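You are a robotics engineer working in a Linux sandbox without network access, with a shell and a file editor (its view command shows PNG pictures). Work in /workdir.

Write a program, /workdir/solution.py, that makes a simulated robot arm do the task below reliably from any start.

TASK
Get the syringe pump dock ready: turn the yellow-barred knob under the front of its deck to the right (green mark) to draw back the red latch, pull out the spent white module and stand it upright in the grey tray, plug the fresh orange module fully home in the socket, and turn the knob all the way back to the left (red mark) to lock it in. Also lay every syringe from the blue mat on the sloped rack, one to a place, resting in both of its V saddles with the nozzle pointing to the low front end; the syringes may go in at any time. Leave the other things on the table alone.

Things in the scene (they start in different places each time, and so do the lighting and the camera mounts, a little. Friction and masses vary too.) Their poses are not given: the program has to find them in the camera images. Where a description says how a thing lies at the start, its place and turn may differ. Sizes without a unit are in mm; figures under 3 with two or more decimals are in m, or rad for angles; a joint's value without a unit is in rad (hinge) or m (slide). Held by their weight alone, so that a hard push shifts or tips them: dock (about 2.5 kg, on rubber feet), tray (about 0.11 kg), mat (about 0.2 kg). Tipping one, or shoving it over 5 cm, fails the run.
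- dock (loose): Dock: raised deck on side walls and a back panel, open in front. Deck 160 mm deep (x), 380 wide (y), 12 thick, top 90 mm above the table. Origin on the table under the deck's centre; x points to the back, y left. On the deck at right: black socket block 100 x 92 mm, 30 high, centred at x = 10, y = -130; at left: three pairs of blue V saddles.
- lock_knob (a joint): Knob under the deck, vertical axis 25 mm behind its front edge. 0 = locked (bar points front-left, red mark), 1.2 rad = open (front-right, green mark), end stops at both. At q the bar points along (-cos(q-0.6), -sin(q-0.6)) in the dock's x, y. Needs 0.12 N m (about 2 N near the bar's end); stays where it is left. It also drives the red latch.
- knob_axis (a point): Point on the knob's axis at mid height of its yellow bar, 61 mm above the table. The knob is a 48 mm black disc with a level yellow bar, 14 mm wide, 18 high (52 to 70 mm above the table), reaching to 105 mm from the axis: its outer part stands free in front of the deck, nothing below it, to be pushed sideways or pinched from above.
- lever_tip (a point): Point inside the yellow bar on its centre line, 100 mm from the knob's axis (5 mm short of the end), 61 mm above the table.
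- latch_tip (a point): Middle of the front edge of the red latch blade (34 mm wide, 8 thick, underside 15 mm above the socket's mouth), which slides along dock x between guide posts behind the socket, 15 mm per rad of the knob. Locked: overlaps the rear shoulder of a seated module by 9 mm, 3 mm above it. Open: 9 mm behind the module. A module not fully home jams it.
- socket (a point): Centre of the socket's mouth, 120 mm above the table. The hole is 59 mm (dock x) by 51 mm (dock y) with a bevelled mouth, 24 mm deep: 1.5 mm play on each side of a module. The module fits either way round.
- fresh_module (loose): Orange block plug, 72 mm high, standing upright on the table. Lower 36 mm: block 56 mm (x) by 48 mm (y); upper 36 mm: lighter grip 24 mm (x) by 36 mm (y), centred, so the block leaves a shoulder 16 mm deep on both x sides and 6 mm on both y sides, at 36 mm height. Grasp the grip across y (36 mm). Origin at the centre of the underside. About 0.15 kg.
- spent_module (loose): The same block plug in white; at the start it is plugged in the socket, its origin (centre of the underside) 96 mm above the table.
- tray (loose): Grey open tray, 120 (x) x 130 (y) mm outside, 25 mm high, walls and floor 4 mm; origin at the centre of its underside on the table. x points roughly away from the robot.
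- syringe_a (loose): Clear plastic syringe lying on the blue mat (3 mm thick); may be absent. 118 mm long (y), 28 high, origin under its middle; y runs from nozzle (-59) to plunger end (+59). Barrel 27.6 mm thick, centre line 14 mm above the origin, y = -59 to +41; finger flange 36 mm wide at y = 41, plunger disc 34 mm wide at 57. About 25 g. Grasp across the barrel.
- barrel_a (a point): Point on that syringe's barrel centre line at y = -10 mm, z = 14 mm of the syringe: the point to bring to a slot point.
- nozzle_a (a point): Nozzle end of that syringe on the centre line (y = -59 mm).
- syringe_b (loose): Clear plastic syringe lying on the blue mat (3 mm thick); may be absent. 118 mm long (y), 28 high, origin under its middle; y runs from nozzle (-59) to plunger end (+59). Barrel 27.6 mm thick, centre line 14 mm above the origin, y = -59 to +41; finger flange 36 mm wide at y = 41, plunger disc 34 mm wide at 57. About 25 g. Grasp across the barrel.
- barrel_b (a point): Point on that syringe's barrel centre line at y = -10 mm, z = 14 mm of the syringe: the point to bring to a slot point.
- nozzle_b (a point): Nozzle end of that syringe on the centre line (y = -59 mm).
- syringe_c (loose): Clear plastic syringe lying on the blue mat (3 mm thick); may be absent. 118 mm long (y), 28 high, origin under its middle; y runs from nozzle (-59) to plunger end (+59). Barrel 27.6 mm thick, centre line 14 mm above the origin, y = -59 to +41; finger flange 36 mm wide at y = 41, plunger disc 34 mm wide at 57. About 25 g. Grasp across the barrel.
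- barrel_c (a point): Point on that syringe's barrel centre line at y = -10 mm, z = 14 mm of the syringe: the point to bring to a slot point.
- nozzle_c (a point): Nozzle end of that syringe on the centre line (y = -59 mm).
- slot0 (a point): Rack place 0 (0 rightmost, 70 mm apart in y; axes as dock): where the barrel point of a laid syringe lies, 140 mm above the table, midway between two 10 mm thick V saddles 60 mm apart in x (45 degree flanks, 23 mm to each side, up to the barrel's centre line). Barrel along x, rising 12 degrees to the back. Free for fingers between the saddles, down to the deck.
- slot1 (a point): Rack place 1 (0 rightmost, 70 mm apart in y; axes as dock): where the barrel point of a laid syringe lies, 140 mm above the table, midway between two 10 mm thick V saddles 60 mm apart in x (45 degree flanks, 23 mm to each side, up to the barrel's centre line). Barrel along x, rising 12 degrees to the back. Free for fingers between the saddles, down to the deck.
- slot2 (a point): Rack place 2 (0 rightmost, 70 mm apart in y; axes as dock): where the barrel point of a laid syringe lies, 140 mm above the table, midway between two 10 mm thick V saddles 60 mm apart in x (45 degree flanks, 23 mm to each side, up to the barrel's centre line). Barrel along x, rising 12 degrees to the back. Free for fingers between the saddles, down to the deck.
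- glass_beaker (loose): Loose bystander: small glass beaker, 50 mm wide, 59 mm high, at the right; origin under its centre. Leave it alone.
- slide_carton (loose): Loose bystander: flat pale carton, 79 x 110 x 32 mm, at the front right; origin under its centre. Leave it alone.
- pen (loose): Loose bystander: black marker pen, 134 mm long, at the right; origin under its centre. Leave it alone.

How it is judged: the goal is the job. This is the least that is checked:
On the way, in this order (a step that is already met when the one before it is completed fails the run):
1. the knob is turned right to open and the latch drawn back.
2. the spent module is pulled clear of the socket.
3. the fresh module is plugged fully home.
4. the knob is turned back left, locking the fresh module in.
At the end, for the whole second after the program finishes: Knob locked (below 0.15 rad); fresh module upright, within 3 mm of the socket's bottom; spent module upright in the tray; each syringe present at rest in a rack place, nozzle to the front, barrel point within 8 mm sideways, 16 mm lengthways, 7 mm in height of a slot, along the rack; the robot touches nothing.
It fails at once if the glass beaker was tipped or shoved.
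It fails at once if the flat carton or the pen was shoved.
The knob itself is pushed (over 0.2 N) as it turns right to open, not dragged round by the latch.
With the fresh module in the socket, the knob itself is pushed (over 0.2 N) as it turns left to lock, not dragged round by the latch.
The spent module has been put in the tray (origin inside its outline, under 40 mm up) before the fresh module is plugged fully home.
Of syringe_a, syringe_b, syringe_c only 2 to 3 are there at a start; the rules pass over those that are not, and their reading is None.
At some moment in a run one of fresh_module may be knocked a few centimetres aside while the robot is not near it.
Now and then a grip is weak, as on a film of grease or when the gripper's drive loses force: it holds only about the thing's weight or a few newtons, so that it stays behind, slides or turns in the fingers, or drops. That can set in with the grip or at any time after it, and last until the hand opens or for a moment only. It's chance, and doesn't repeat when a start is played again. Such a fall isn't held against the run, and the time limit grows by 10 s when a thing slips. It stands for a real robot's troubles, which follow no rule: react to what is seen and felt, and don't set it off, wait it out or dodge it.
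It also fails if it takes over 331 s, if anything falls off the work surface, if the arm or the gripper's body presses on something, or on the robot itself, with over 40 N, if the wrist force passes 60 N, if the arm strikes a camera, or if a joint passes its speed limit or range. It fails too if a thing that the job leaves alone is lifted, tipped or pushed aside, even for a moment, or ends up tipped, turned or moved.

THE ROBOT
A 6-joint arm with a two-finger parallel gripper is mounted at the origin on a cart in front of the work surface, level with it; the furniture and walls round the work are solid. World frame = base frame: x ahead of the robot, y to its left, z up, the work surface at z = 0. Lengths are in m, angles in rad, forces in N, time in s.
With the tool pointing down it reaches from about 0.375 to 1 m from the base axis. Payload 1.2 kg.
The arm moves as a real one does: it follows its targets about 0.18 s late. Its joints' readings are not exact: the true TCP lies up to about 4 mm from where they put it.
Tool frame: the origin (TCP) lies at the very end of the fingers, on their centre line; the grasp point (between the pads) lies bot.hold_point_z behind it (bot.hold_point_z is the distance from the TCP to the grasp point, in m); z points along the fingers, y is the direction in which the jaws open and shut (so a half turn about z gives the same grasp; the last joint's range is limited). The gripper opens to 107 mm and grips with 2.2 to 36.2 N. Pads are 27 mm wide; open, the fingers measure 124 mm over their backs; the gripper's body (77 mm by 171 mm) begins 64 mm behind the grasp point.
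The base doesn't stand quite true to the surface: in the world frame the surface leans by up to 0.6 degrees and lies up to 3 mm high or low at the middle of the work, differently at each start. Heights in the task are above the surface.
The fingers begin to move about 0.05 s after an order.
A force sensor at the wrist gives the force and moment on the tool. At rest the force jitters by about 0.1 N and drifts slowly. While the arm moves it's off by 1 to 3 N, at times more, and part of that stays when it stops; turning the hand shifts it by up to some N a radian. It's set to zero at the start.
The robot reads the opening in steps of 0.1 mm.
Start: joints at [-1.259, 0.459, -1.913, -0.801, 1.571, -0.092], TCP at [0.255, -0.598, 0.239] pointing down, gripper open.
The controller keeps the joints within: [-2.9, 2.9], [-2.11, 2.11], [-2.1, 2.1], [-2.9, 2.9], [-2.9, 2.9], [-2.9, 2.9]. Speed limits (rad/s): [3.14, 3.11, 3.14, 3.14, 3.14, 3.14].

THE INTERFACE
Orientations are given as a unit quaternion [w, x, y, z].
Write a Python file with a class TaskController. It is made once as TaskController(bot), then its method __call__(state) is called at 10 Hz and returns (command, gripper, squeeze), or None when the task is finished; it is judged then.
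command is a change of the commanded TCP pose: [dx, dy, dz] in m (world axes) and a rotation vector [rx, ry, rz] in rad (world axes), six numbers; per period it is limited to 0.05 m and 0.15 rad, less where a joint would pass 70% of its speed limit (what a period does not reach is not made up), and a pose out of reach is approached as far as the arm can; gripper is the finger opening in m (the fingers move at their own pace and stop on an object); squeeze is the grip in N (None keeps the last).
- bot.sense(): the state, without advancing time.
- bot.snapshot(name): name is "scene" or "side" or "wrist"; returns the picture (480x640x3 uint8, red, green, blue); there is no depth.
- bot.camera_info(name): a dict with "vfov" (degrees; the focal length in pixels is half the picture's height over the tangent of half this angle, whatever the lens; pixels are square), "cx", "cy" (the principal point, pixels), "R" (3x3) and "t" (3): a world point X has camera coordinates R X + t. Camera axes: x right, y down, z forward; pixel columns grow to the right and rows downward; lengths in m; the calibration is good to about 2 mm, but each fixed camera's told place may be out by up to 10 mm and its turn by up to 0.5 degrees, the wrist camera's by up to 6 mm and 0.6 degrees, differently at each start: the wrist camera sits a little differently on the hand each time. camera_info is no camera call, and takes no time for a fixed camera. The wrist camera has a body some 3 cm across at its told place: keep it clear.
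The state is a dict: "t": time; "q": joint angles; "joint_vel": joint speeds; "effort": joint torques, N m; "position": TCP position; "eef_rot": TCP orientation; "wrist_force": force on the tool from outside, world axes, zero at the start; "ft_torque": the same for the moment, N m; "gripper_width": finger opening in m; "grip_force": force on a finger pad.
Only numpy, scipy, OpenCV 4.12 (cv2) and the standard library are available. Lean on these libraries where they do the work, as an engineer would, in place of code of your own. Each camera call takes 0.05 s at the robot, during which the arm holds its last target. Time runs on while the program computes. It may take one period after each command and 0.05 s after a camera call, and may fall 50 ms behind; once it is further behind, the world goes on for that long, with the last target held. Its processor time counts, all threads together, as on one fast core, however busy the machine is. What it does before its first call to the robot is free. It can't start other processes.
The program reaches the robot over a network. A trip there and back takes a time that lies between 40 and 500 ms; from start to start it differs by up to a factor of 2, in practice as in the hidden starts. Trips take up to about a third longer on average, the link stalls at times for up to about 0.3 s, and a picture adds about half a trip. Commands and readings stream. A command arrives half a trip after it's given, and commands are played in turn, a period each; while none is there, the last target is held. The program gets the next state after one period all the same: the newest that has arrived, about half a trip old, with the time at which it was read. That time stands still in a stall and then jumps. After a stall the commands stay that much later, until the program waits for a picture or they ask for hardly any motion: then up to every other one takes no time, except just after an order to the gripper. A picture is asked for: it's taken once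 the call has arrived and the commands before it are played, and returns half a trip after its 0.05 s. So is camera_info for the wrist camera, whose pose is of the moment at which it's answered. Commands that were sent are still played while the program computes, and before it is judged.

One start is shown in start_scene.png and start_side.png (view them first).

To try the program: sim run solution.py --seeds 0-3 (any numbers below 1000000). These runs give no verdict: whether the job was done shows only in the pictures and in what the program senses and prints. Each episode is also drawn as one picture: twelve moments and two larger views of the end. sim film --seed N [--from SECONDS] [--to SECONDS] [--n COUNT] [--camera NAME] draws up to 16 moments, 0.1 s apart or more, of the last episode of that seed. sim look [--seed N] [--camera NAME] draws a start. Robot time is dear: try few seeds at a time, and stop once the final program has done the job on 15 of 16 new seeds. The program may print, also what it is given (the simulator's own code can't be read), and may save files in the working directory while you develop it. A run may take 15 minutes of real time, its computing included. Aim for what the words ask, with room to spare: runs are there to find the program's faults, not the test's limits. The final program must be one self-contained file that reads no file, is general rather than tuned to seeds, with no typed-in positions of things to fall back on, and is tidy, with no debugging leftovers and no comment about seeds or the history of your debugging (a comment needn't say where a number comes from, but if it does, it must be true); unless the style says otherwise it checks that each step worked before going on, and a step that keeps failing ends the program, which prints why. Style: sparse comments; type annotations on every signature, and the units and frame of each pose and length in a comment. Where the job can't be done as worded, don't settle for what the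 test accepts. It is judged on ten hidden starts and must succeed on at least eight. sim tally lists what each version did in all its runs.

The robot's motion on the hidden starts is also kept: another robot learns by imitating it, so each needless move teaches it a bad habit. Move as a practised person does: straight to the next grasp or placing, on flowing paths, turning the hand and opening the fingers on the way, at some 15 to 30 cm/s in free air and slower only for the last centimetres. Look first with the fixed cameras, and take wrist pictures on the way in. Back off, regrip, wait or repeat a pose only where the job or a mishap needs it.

View /workdir/start_scene.png

View /workdir/start_side.png

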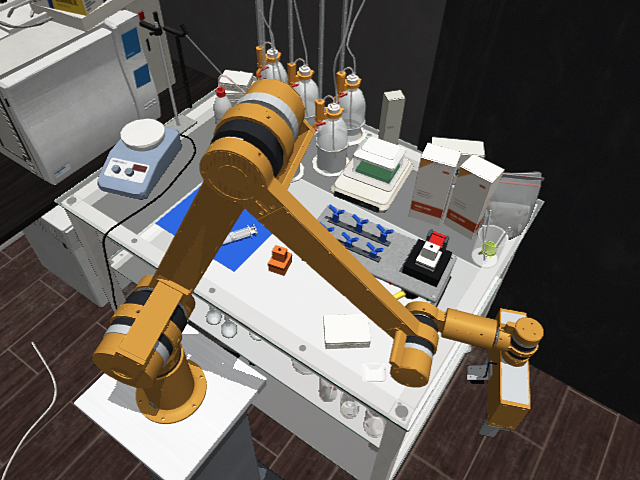

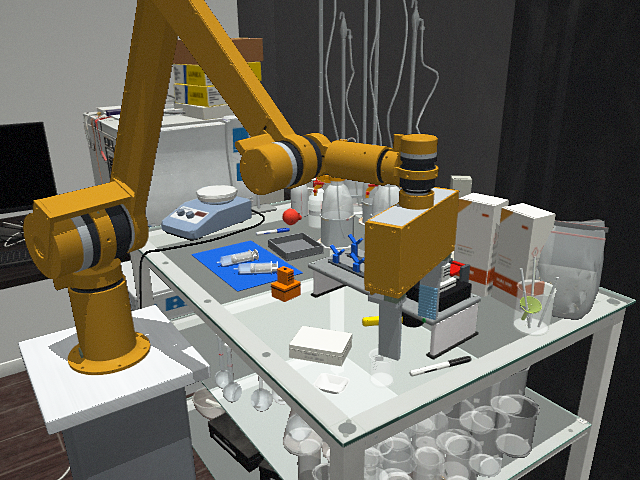

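```bash
cd /workdir; for c in run look film tally; do sim $c --help; done; ls pics; sim tally; python3 -c "import cv2,scipy,numpy;print(cv2.__version__,scipy.__version__,numpy.__version__)"; python3 -c "import matplotlib"
```

```text
usage: sim run [-h] [--seeds SEEDS] [--film] program

positional arguments:
  program

options:
  -h, --help     show this help message and exit
  --seeds SEEDS
  --film
usage: sim look [-h] [--seed SEED] [--camera CAMERA]

options:
  -h, --help       show this help message and exit
  --seed SEED
  --camera CAMERA
usage: sim film [-h] [--seed SEED] [--from START] [--to STOP] [--n N]
                [--camera CAMERA]

options:
  -h, --help       show this help message and exit
  --seed SEED
  --from START
  --to STOP
  --n N
  --camera CAMERA
usage: sim tally [-h] [program]

positional arguments:
  program

options:
  -h, --help  show this help message and exit
no runs yet
4.12.0 1.16.1 2.3.5
Traceback (most recent call last):
  File "<string>", line 1, in <module>
    import matplotlib
ModuleNotFoundError: No module named 'matplotlib'
```

```bash
cd /workdir; mkdir -p d; cat > probe0.py <<'E'
import numpy as np, cv2, pickle, time, os
class TaskController:
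    def __init__(s, bot):
        s.bot=bot
        print([a for a in dir(bot) if not a.startswith('_')], bot.hold_point_z)
        st=bot.sense(); print(st)
        D={'st':st}
        for n in ('scene','side','wrist'):
            D[n]=(bot.snapshot(n),bot.camera_info(n)); print(n,D[n][1], bot.sense()['t'])
        k=len([f for f in os.listdir('d') if f.startswith('s0_')])
        pickle.dump(D,open(f'd/s0_{time.time():.3f}_{os.getpid()}.pk','wb'))
    def __call__(s,st):
        return None
E
time sim run probe0.py --seeds 0; ls d pics; sim look --seed 1 --camera wrist
```

```text
seed 0: ran (2.39 s)
  peaks (forces smoothed over 0.04 s; joint_speed as a share of its limit): {'wrist_N': 0.02, 'joint_speed': 0.0}
  printed:
    ['IKError', 'camera_info', 'hold_point_z', 'sense', 'snapshot'] 0.0115
    {'t': 0.0, 'q': array([-1.25940122,  0.45912178, -1.9132834 , -0.80003904,  1.57080368,
           -0.09240392]), 'joint_vel': array([ 0.00141483, -0.00100742, -0.00338014, -0.00200342, -0.00224741,
           -0.00020954]), 'effort': array([-2.00763729e-03, -2.07201401e+01,  8.29538392e+00, -2.01771740e+00,
           -1.43949363e-02,  2.33444112e-02]), 'position': array([ 0.2552799 , -0.59741818,  0.2378542 ]), 'eef_rot': array([-4.93909125e-04,  8.34539932e-01, -5.50946899e-01, -6.10037655e-04]), 'wrist_force': array([0., 0., 0.]), 'ft_torque': array([-7.56101820e-05, -1.06385942e-03,  6.43539625e-04]), 'grip_force': 0.0, 'gripper_width': 0.106708}
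    scene {'vfov': 47.552268003733566, 'cx': 318.79616652257783, 'cy': 231.4086574734075, 'R': array([[ 0.54689335, -0.83663023, -0.03094374],
           [-0.64493065, -0.39743864, -0.65276871],
           [ 0.5338278 ,  0.37695143, -0.75692503]]), 't': array([-0.30751933,  0.36463791,  1.24922597])} 0.2167
    side {'vfov': 46.374307522814064, 'cx': 321.3425624201631, 'cy': 254.54644997196226, 'R': array([[ 0.81115905, -0.58413151, -0.02848469],
           [-0.2426784 , -0.29188296, -0.92515487],
           [ 0.53209791,  0.75736037, -0.3785196 ]]), 't': array([-0.43103267,  0.20583762,  1.12529381])} 0.5167
    wrist {'vfov': 54.79964040398681, 'cx': 324.70415835462967, 'cy': 236.98313825911129, 'R': array([[-9.19501621e-01, -3.93086047e-01,  3.57992085e-04],
           [-3.78241567e-01,  8.85024794e-01,  2.71411921e-01],
           [-1.07005071e-01,  2.49428294e-01, -9.62463215e-01]]), 't': array([-0.01672793,  0.58962221,  0.5764244 ])} 1.0083
1 run
d:
s0_1799214468.772_895.pk

pics:
picture: /workdir/pics/look_1.png

real	0m12.682s
user	0m0.042s
sys	0m0.004s
```

```bash
cd /workdir; time sim run probe0.py --seeds 1-7 | grep -v '^   *\[' | grep -E "^seed|scene|side|wrist" | cut -c1-120; cat > v.py <<'E'
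import pickle,glob,cv2,numpy as np
fs=sorted(glob.glob('d/s0_*'))
D=[pickle.load(open(f,'rb')) for f in fs]
for n in ('scene','side','wrist'):
    for d in D:
        c=d[n][1]; print(n,np.round(-c['R'].T@c['t'],3),np.round(c['R'][2],3),round(c['vfov'],1))
    ims=[d[n][0][...,::-1] for d in D]
    cv2.imwrite(f'pics/all_{n}.png',np.vstack([np.hstack(ims[i:i+3]) for i in (0,3)]))
from scipy.spatial.transform import Rotation as Ro
for d in D:
    st=d['st'];c=d['wrist'][1];R=Ro.from_quat(st['eef_rot'],scalar_first=True).as_matrix()
    print(np.round(R.T@(-c['R'].T@c['t']-st['position']),4),np.round(R.T@c['R'].T,3).tolist())
E
python3 v.py
```

```text
seed 1: ran (2.2 s)
  peaks (forces smoothed over 0.04 s; joint_speed as a share of its limit): {'wrist_N': 0.01, 'joint_speed': 0.0}
             0.05851337,   0.05454629]), 'position': array([ 0.25527591, -0.59741907,  0.23785146]), 'eef_rot': array([-
    scene {'vfov': 47.552268003733566, 'cx': 318.79616652257783, 'cy': 231.4086574734075, 'R': array([[ 0.56292641, -0.8
    side {'vfov': 46.374307522814064, 'cx': 321.3425624201631, 'cy': 254.54644997196226, 'R': array([[ 0.81595352, -0.57
    wrist {'vfov': 54.79964040398681, 'cx': 324.70415835462967, 'cy': 236.98313825911129, 'R': array([[-9.19503886e-01, 
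seed 2: ran (2.15 s)
  peaks (forces smoothed over 0.04 s; joint_speed as a share of its limit): {'wrist_N': 0.02, 'joint_speed': 0.0}
           -1.14744100e-02, -4.22770587e-02]), 'position': array([ 0.25533691, -0.59758221,  0.23800106]), 'eef_rot': ar
    scene {'vfov': 47.552268003733566, 'cx': 318.79616652257783, 'cy': 231.4086574734075, 'R': array([[ 0.56579155, -0.8
    side {'vfov': 46.374307522814064, 'cx': 321.3425624201631, 'cy': 254.54644997196226, 'R': array([[ 0.82174505, -0.56
    wrist {'vfov': 54.79964040398681, 'cx': 324.70415835462967, 'cy': 236.98313825911129, 'R': array([[-9.19501049e-01, 
seed 3: ran (2.33 s)
  peaks (forces smoothed over 0.04 s; joint_speed as a share of its limit): {'wrist_N': 0.02, 'joint_speed': 0.0}
            1.11696958e-02, -8.56179889e-03]), 'position': array([ 0.25533825, -0.59758027,  0.23799798]), 'eef_rot': ar
    scene {'vfov': 47.552268003733566, 'cx': 318.79616652257783, 'cy': 231.4086574734075, 'R': array([[ 0.59556555, -0.8
    side {'vfov': 46.374307522814064, 'cx': 321.3425624201631, 'cy': 254.54644997196226, 'R': array([[ 0.82339585, -0.56
    wrist {'vfov': 54.79964040398681, 'cx': 324.70415835462967, 'cy': 236.98313825911129, 'R': array([[-9.19499914e-01, 
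seed 4: ran (2.48 s)
  peaks (forces smoothed over 0.04 s; joint_speed as a share of its limit): {'wrist_N': 0.02, 'joint_speed': 0.0}
            -0.05473564,  -0.03196164]), 'position': array([ 0.25527724, -0.59741834,  0.23785059]), 'eef_rot': array([-
    scene {'vfov': 47.552268003733566, 'cx': 318.79616652257783, 'cy': 231.4086574734075, 'R': array([[ 5.60180366e-01, 
    side {'vfov': 46.374307522814064, 'cx': 321.3425624201631, 'cy': 254.54644997196226, 'R': array([[ 0.81579512, -0.57
    wrist {'vfov': 54.79964040398681, 'cx': 324.70415835462967, 'cy': 236.98313825911129, 'R': array([[-9.19503498e-01, 
seed 5: ran (2.24 s)
  peaks (forces smoothed over 0.04 s; joint_speed as a share of its limit): {'wrist_N': 0.02, 'joint_speed': 0.0}
            -0.07823928,   0.02716264]), 'position': array([ 0.25533565, -0.59758271,  0.23800294]), 'eef_rot': array([-
    scene {'vfov': 47.552268003733566, 'cx': 318.79616652257783, 'cy': 231.4086574734075, 'R': array([[ 0.54759424, -0.8
    side {'vfov': 46.374307522814064, 'cx': 321.3425624201631, 'cy': 254.54644997196226, 'R': array([[ 0.83315909, -0.55
    wrist {'vfov': 54.79964040398681, 'cx': 324.70415835462967, 'cy': 236.98313825911129, 'R': array([[-9.19501302e-01, 
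seed 6: ran (2.57 s)
  peaks (forces smoothed over 0.04 s; joint_speed as a share of its limit): {'wrist_N': 0.02, 'joint_speed': 0.0}
             0.05388814,   0.02621966]), 'position': array([ 0.25532838, -0.59758493,  0.2380012 ]), 'eef_rot': array([-
    scene {'vfov': 47.552268003733566, 'cx': 318.79616652257783, 'cy': 231.4086574734075, 'R': array([[ 0.55025792, -0.8
    side {'vfov': 46.374307522814064, 'cx': 321.3425624201631, 'cy': 254.54644997196226, 'R': array([[ 8.24258765e-01, -
    wrist {'vfov': 54.79964040398681, 'cx': 324.70415835462967, 'cy': 236.98313825911129, 'R': array([[-9.19503446e-01, 
seed 7: ran (2.01 s)
  peaks (forces smoothed over 0.04 s; joint_speed as a share of its limit): {'wrist_N': 0.02, 'joint_speed': 0.0}
            -0.058193  ,  -0.08148989]), 'position': array([ 0.25528256, -0.59741617,  0.23785244]), 'eef_rot': array([-
    scene {'vfov': 47.552268003733566, 'cx': 318.79616652257783, 'cy': 231.4086574734075, 'R': array([[ 0.53455011, -0.8
    side {'vfov': 46.374307522814064, 'cx': 321.3425624201631, 'cy': 254.54644997196226, 'R': array([[ 0.83022148, -0.55
    wrist {'vfov': 54.79964040398681, 'cx': 324.70415835462967, 'cy': 236.98313825911129, 'R': array([[-9.19500531e-01, 
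scene [-0.264 -0.583  1.174] [ 0.534  0.377 -0.757] 47.6
scene [-0.236 -0.557  1.179] [ 0.537  0.374 -0.756] 47.6
scene [-0.271 -0.565  1.172] [ 0.543  0.381 -0.749] 47.6
scene [-0.272 -0.582  1.173] [ 0.54   0.376 -0.753] 47.6
scene [-0.246 -0.549  1.207] [ 0.526  0.356 -0.772] 47.6
scene [-0.255 -0.557  1.169] [ 0.554  0.376 -0.743] 47.6
scene [-0.236 -0.548  1.206] [ 0.534  0.368 -0.761] 47.6
scene [-0.284 -0.576  1.162] [ 0.565  0.372 -0.736] 47.6
side [-0.199 -1.044  0.604] [ 0.532  0.757 -0.379] 46.4
side [-0.176 -1.036  0.637] [ 0.519  0.745 -0.419] 46.4
side [-0.206 -1.041  0.611] [ 0.534  0.751 -0.389] 46.4
side [-0.176 -1.043  0.618] [ 0.523  0.768 -0.37 ] 46.4
side [-0.189 -1.035  0.64 ] [ 0.535  0.746 -0.396] 46.4
side [-0.173 -1.052  0.609] [ 0.504  0.777 -0.378] 46.4
side [-0.194 -1.043  0.64 ] [ 0.521  0.758 -0.394] 46.4
side [-0.201 -1.062  0.593] [ 0.525  0.77  -0.361] 46.4
wrist [ 0.269 -0.672  0.395] [-0.107  0.249 -0.962] 54.8
wrist [ 0.269 -0.672  0.395] [-0.107  0.249 -0.962] 54.8
wrist [ 0.269 -0.672  0.395] [-0.107  0.249 -0.963] 54.8
wrist [ 0.269 -0.672  0.395] [-0.107  0.249 -0.963] 54.8
wrist [ 0.269 -0.672  0.395] [-0.107  0.249 -0.962] 54.8
wrist [ 0.269 -0.672  0.395] [-0.107  0.249 -0.963] 54.8
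wrist [ 0.269 -0.672  0.395] [-0.107  0.249 -0.963] 54.8
wrist [ 0.269 -0.672  0.395] [-0.107  0.249 -0.962] 54.8
[ 0.074   0.0164 -0.157 ] [[0.0, -0.963, -0.27], [1.0, 0.0, 0.001], [-0.001, -0.27, 0.963]]
[ 0.074   0.0164 -0.157 ] [[0.0, -0.963, -0.27], [1.0, 0.0, 0.001], [-0.001, -0.27, 0.963]]
[ 0.074   0.0164 -0.157 ] [[0.0, -0.963, -0.27], [1.0, 0.0, 0.001], [-0.001, -0.27, 0.963]]
[ 0.074   0.0164 -0.1571] [[0.0, -0.963, -0.27], [1.0, 0.0, 0.001], [-0.001, -0.27, 0.963]]
[ 0.074   0.0164 -0.157 ] [[0.0, -0.963, -0.27], [1.0, 0.0, 0.001], [-0.001, -0.27, 0.963]]
[ 0.074   0.0164 -0.1571] [[0.0, -0.963, -0.27], [1.0, 0.0, 0.001], [-0.001, -0.27, 0.963]]
[ 0.074   0.0164 -0.157 ] [[0.0, -0.963, -0.27], [1.0, 0.0, 0.001], [-0.001, -0.27, 0.963]]
[ 0.074   0.0164 -0.157 ] [[0.0, -0.963, -0.27], [1.0, 0.0, 0.001], [-0.001, -0.27, 0.963]]

real	0m21.547s
user	0m0.047s
sys	0m0.007s
```

View /workdir/pics/all_scene.png

View /workdir/pics/all_side.png

View /workdir/pics/look_1.png

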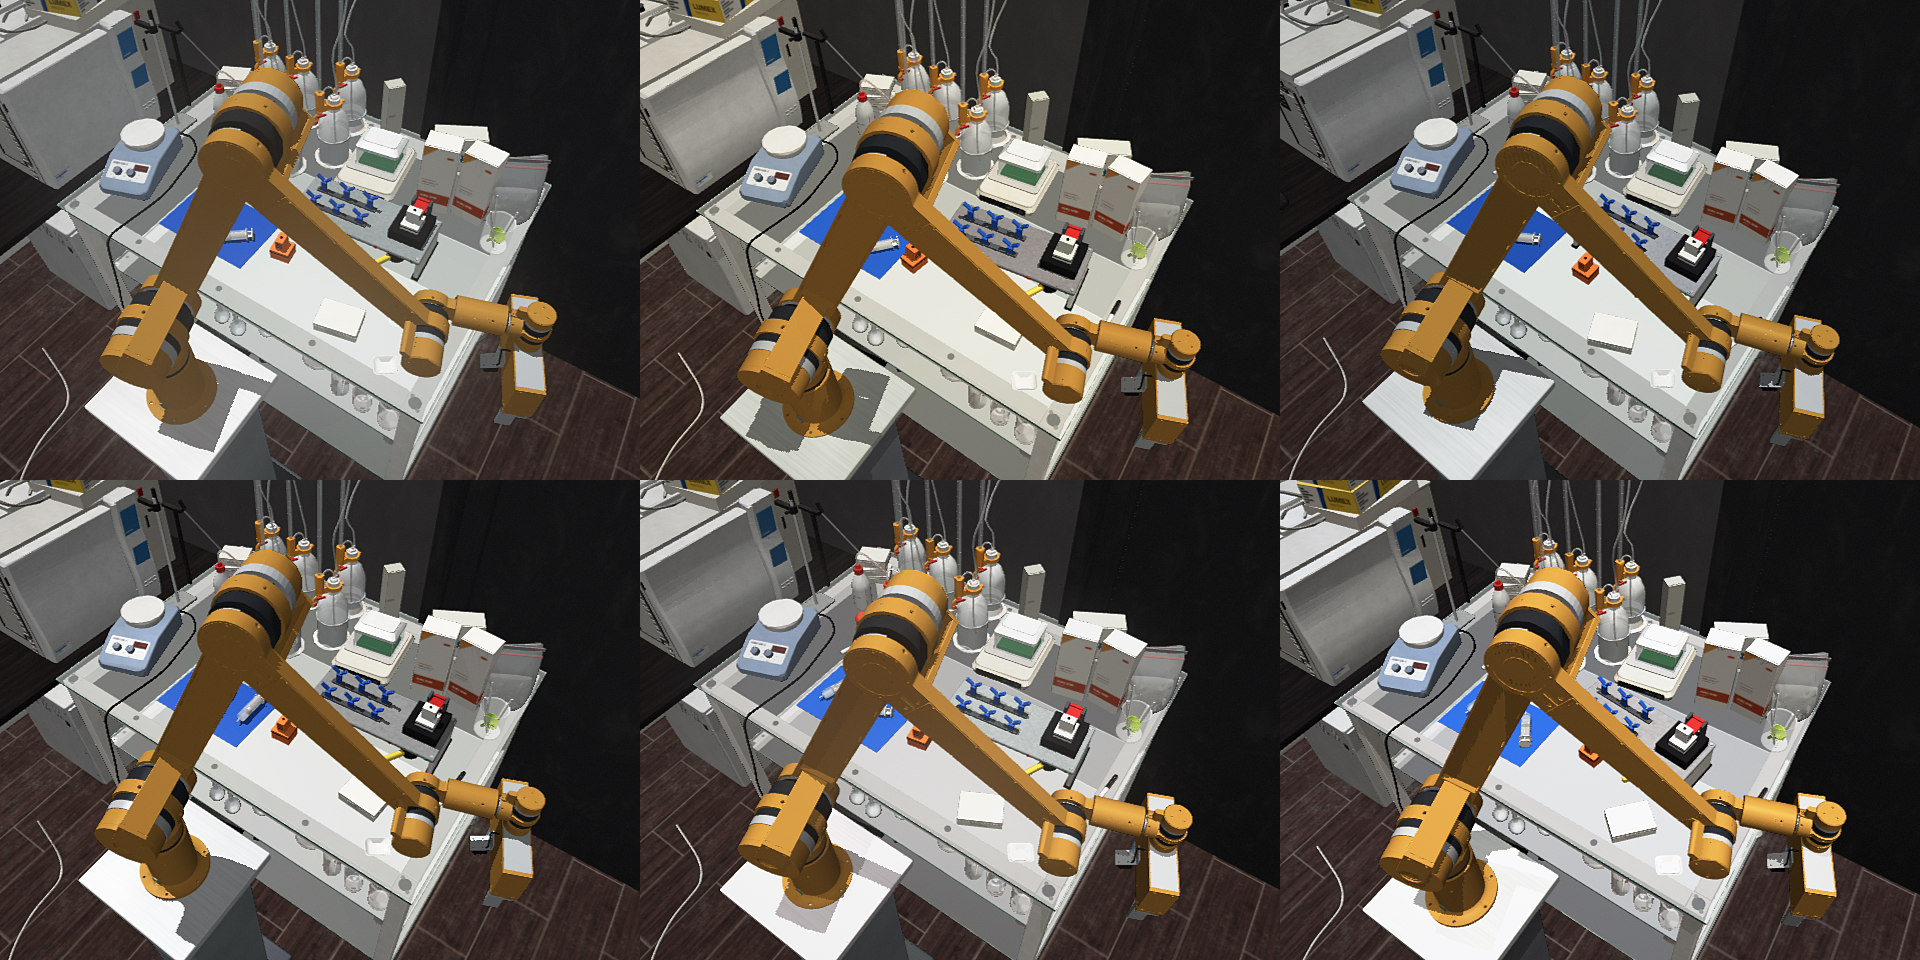

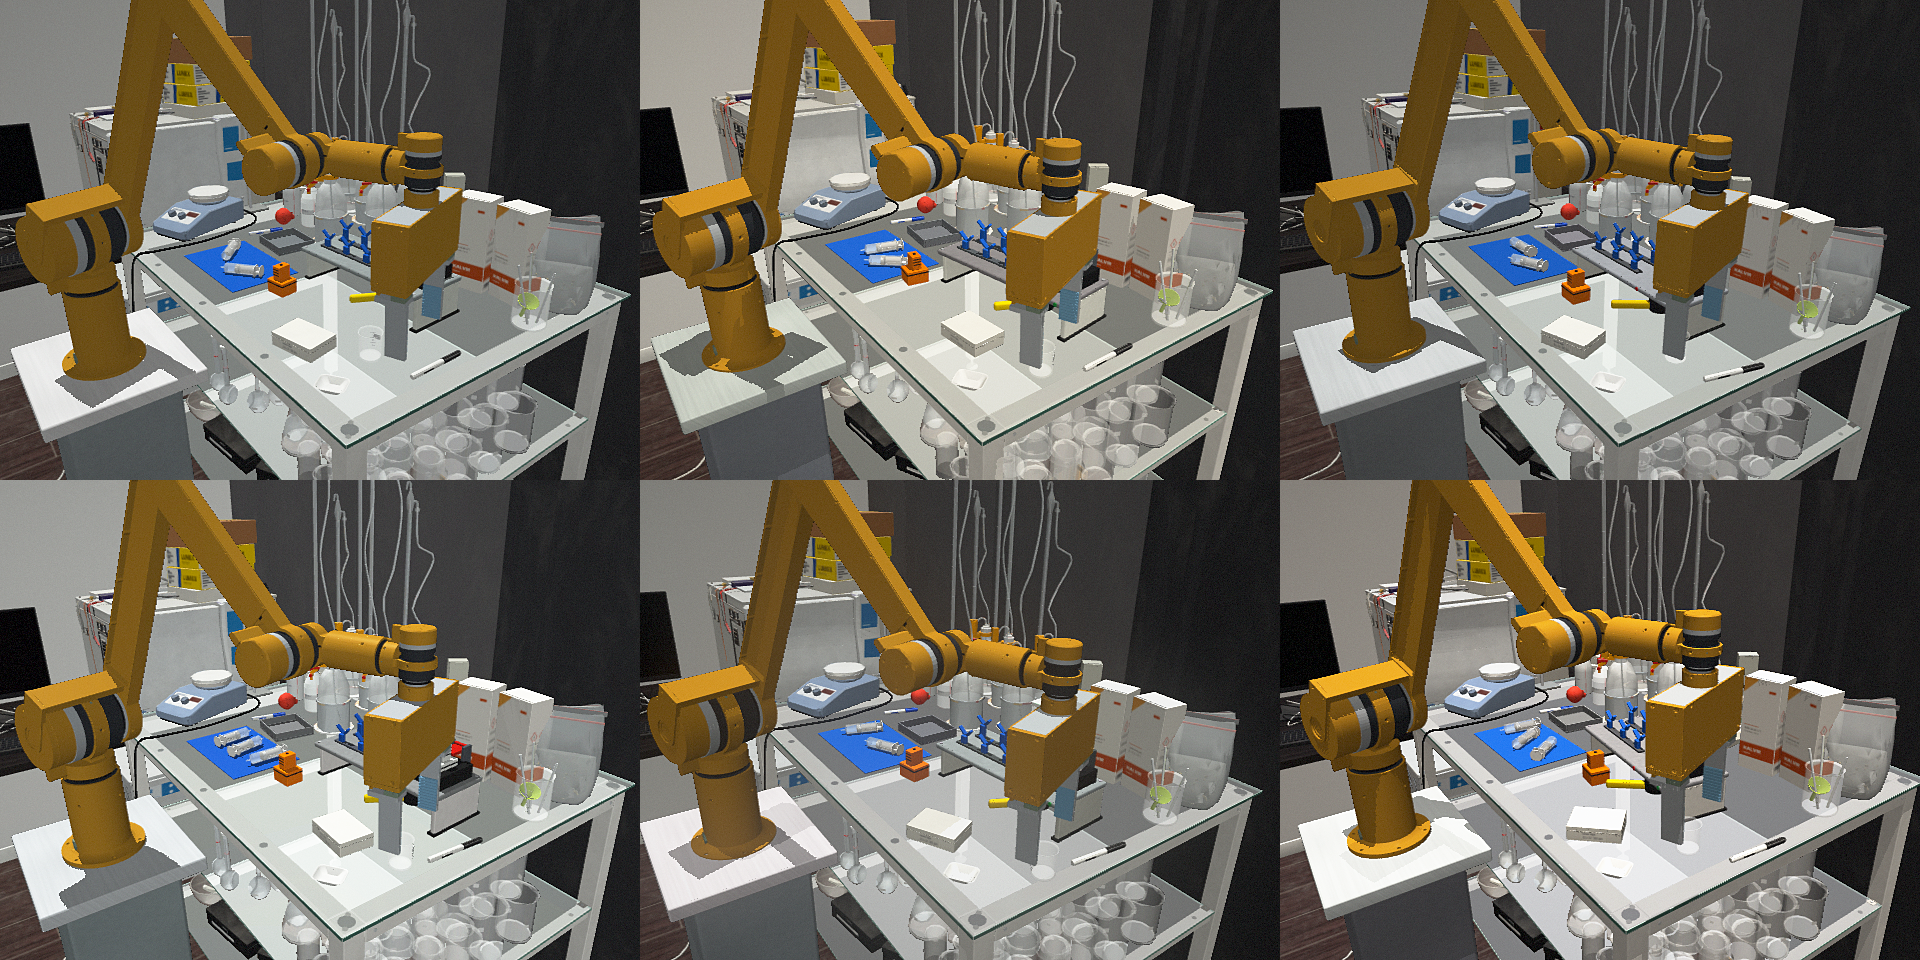

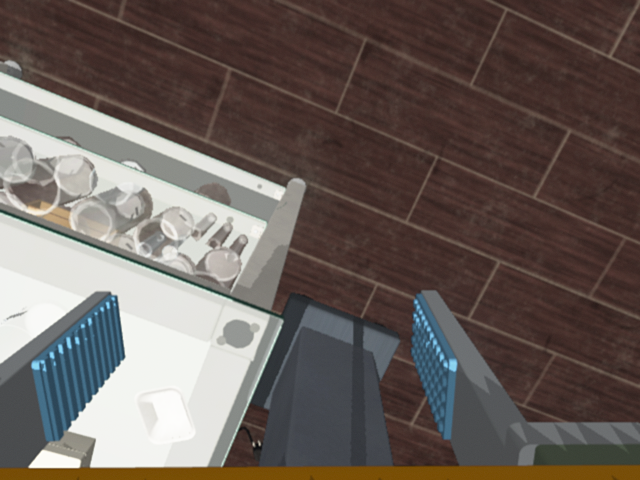

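```bash
cd /workdir; cat > v2.py <<'E'
import pickle,glob,cv2,numpy as np
fs=sorted(glob.glob('d/s0_*'))
D=[pickle.load(open(f,'rb')) for f in fs]
def top(im,c,z):
    f=240/np.tan(np.radians(c['vfov'])/2)
    ys,xs=np.meshgrid(np.arange(.6,-.6,-.002),np.arange(1.1,.2,-.002))
    P=np.stack([xs,ys,0*xs+z],-1)@c['R'].T+c['t']
    o=cv2.remap(im[...,::-1],(P[...,0]/P[...,2]*f+c['cx']).astype('f4'),(P[...,1]/P[...,2]*f+c['cy']).astype('f4'),1)
    o=np.ascontiguousarray(o)
    for x in np.arange(.3,1.1,.1):
        for y in np.arange(-.5,.6,.1):
            cv2.circle(o,(round((.6-y)/.002),round((1.1-x)/.002)),1,(0,0,255),-1)
        cv2.putText(o,'%.1f'%x,(0,round((1.1-x)/.002)),0,.4,(0,255,0))
    return o
cv2.imwrite('pics/t.png',np.vstack([np.hstack([top(*d[n],0) for d in D[5:8]]) for n in ('scene','side')]))
E
python3 v2.py
```

View /workdir/pics/t.png

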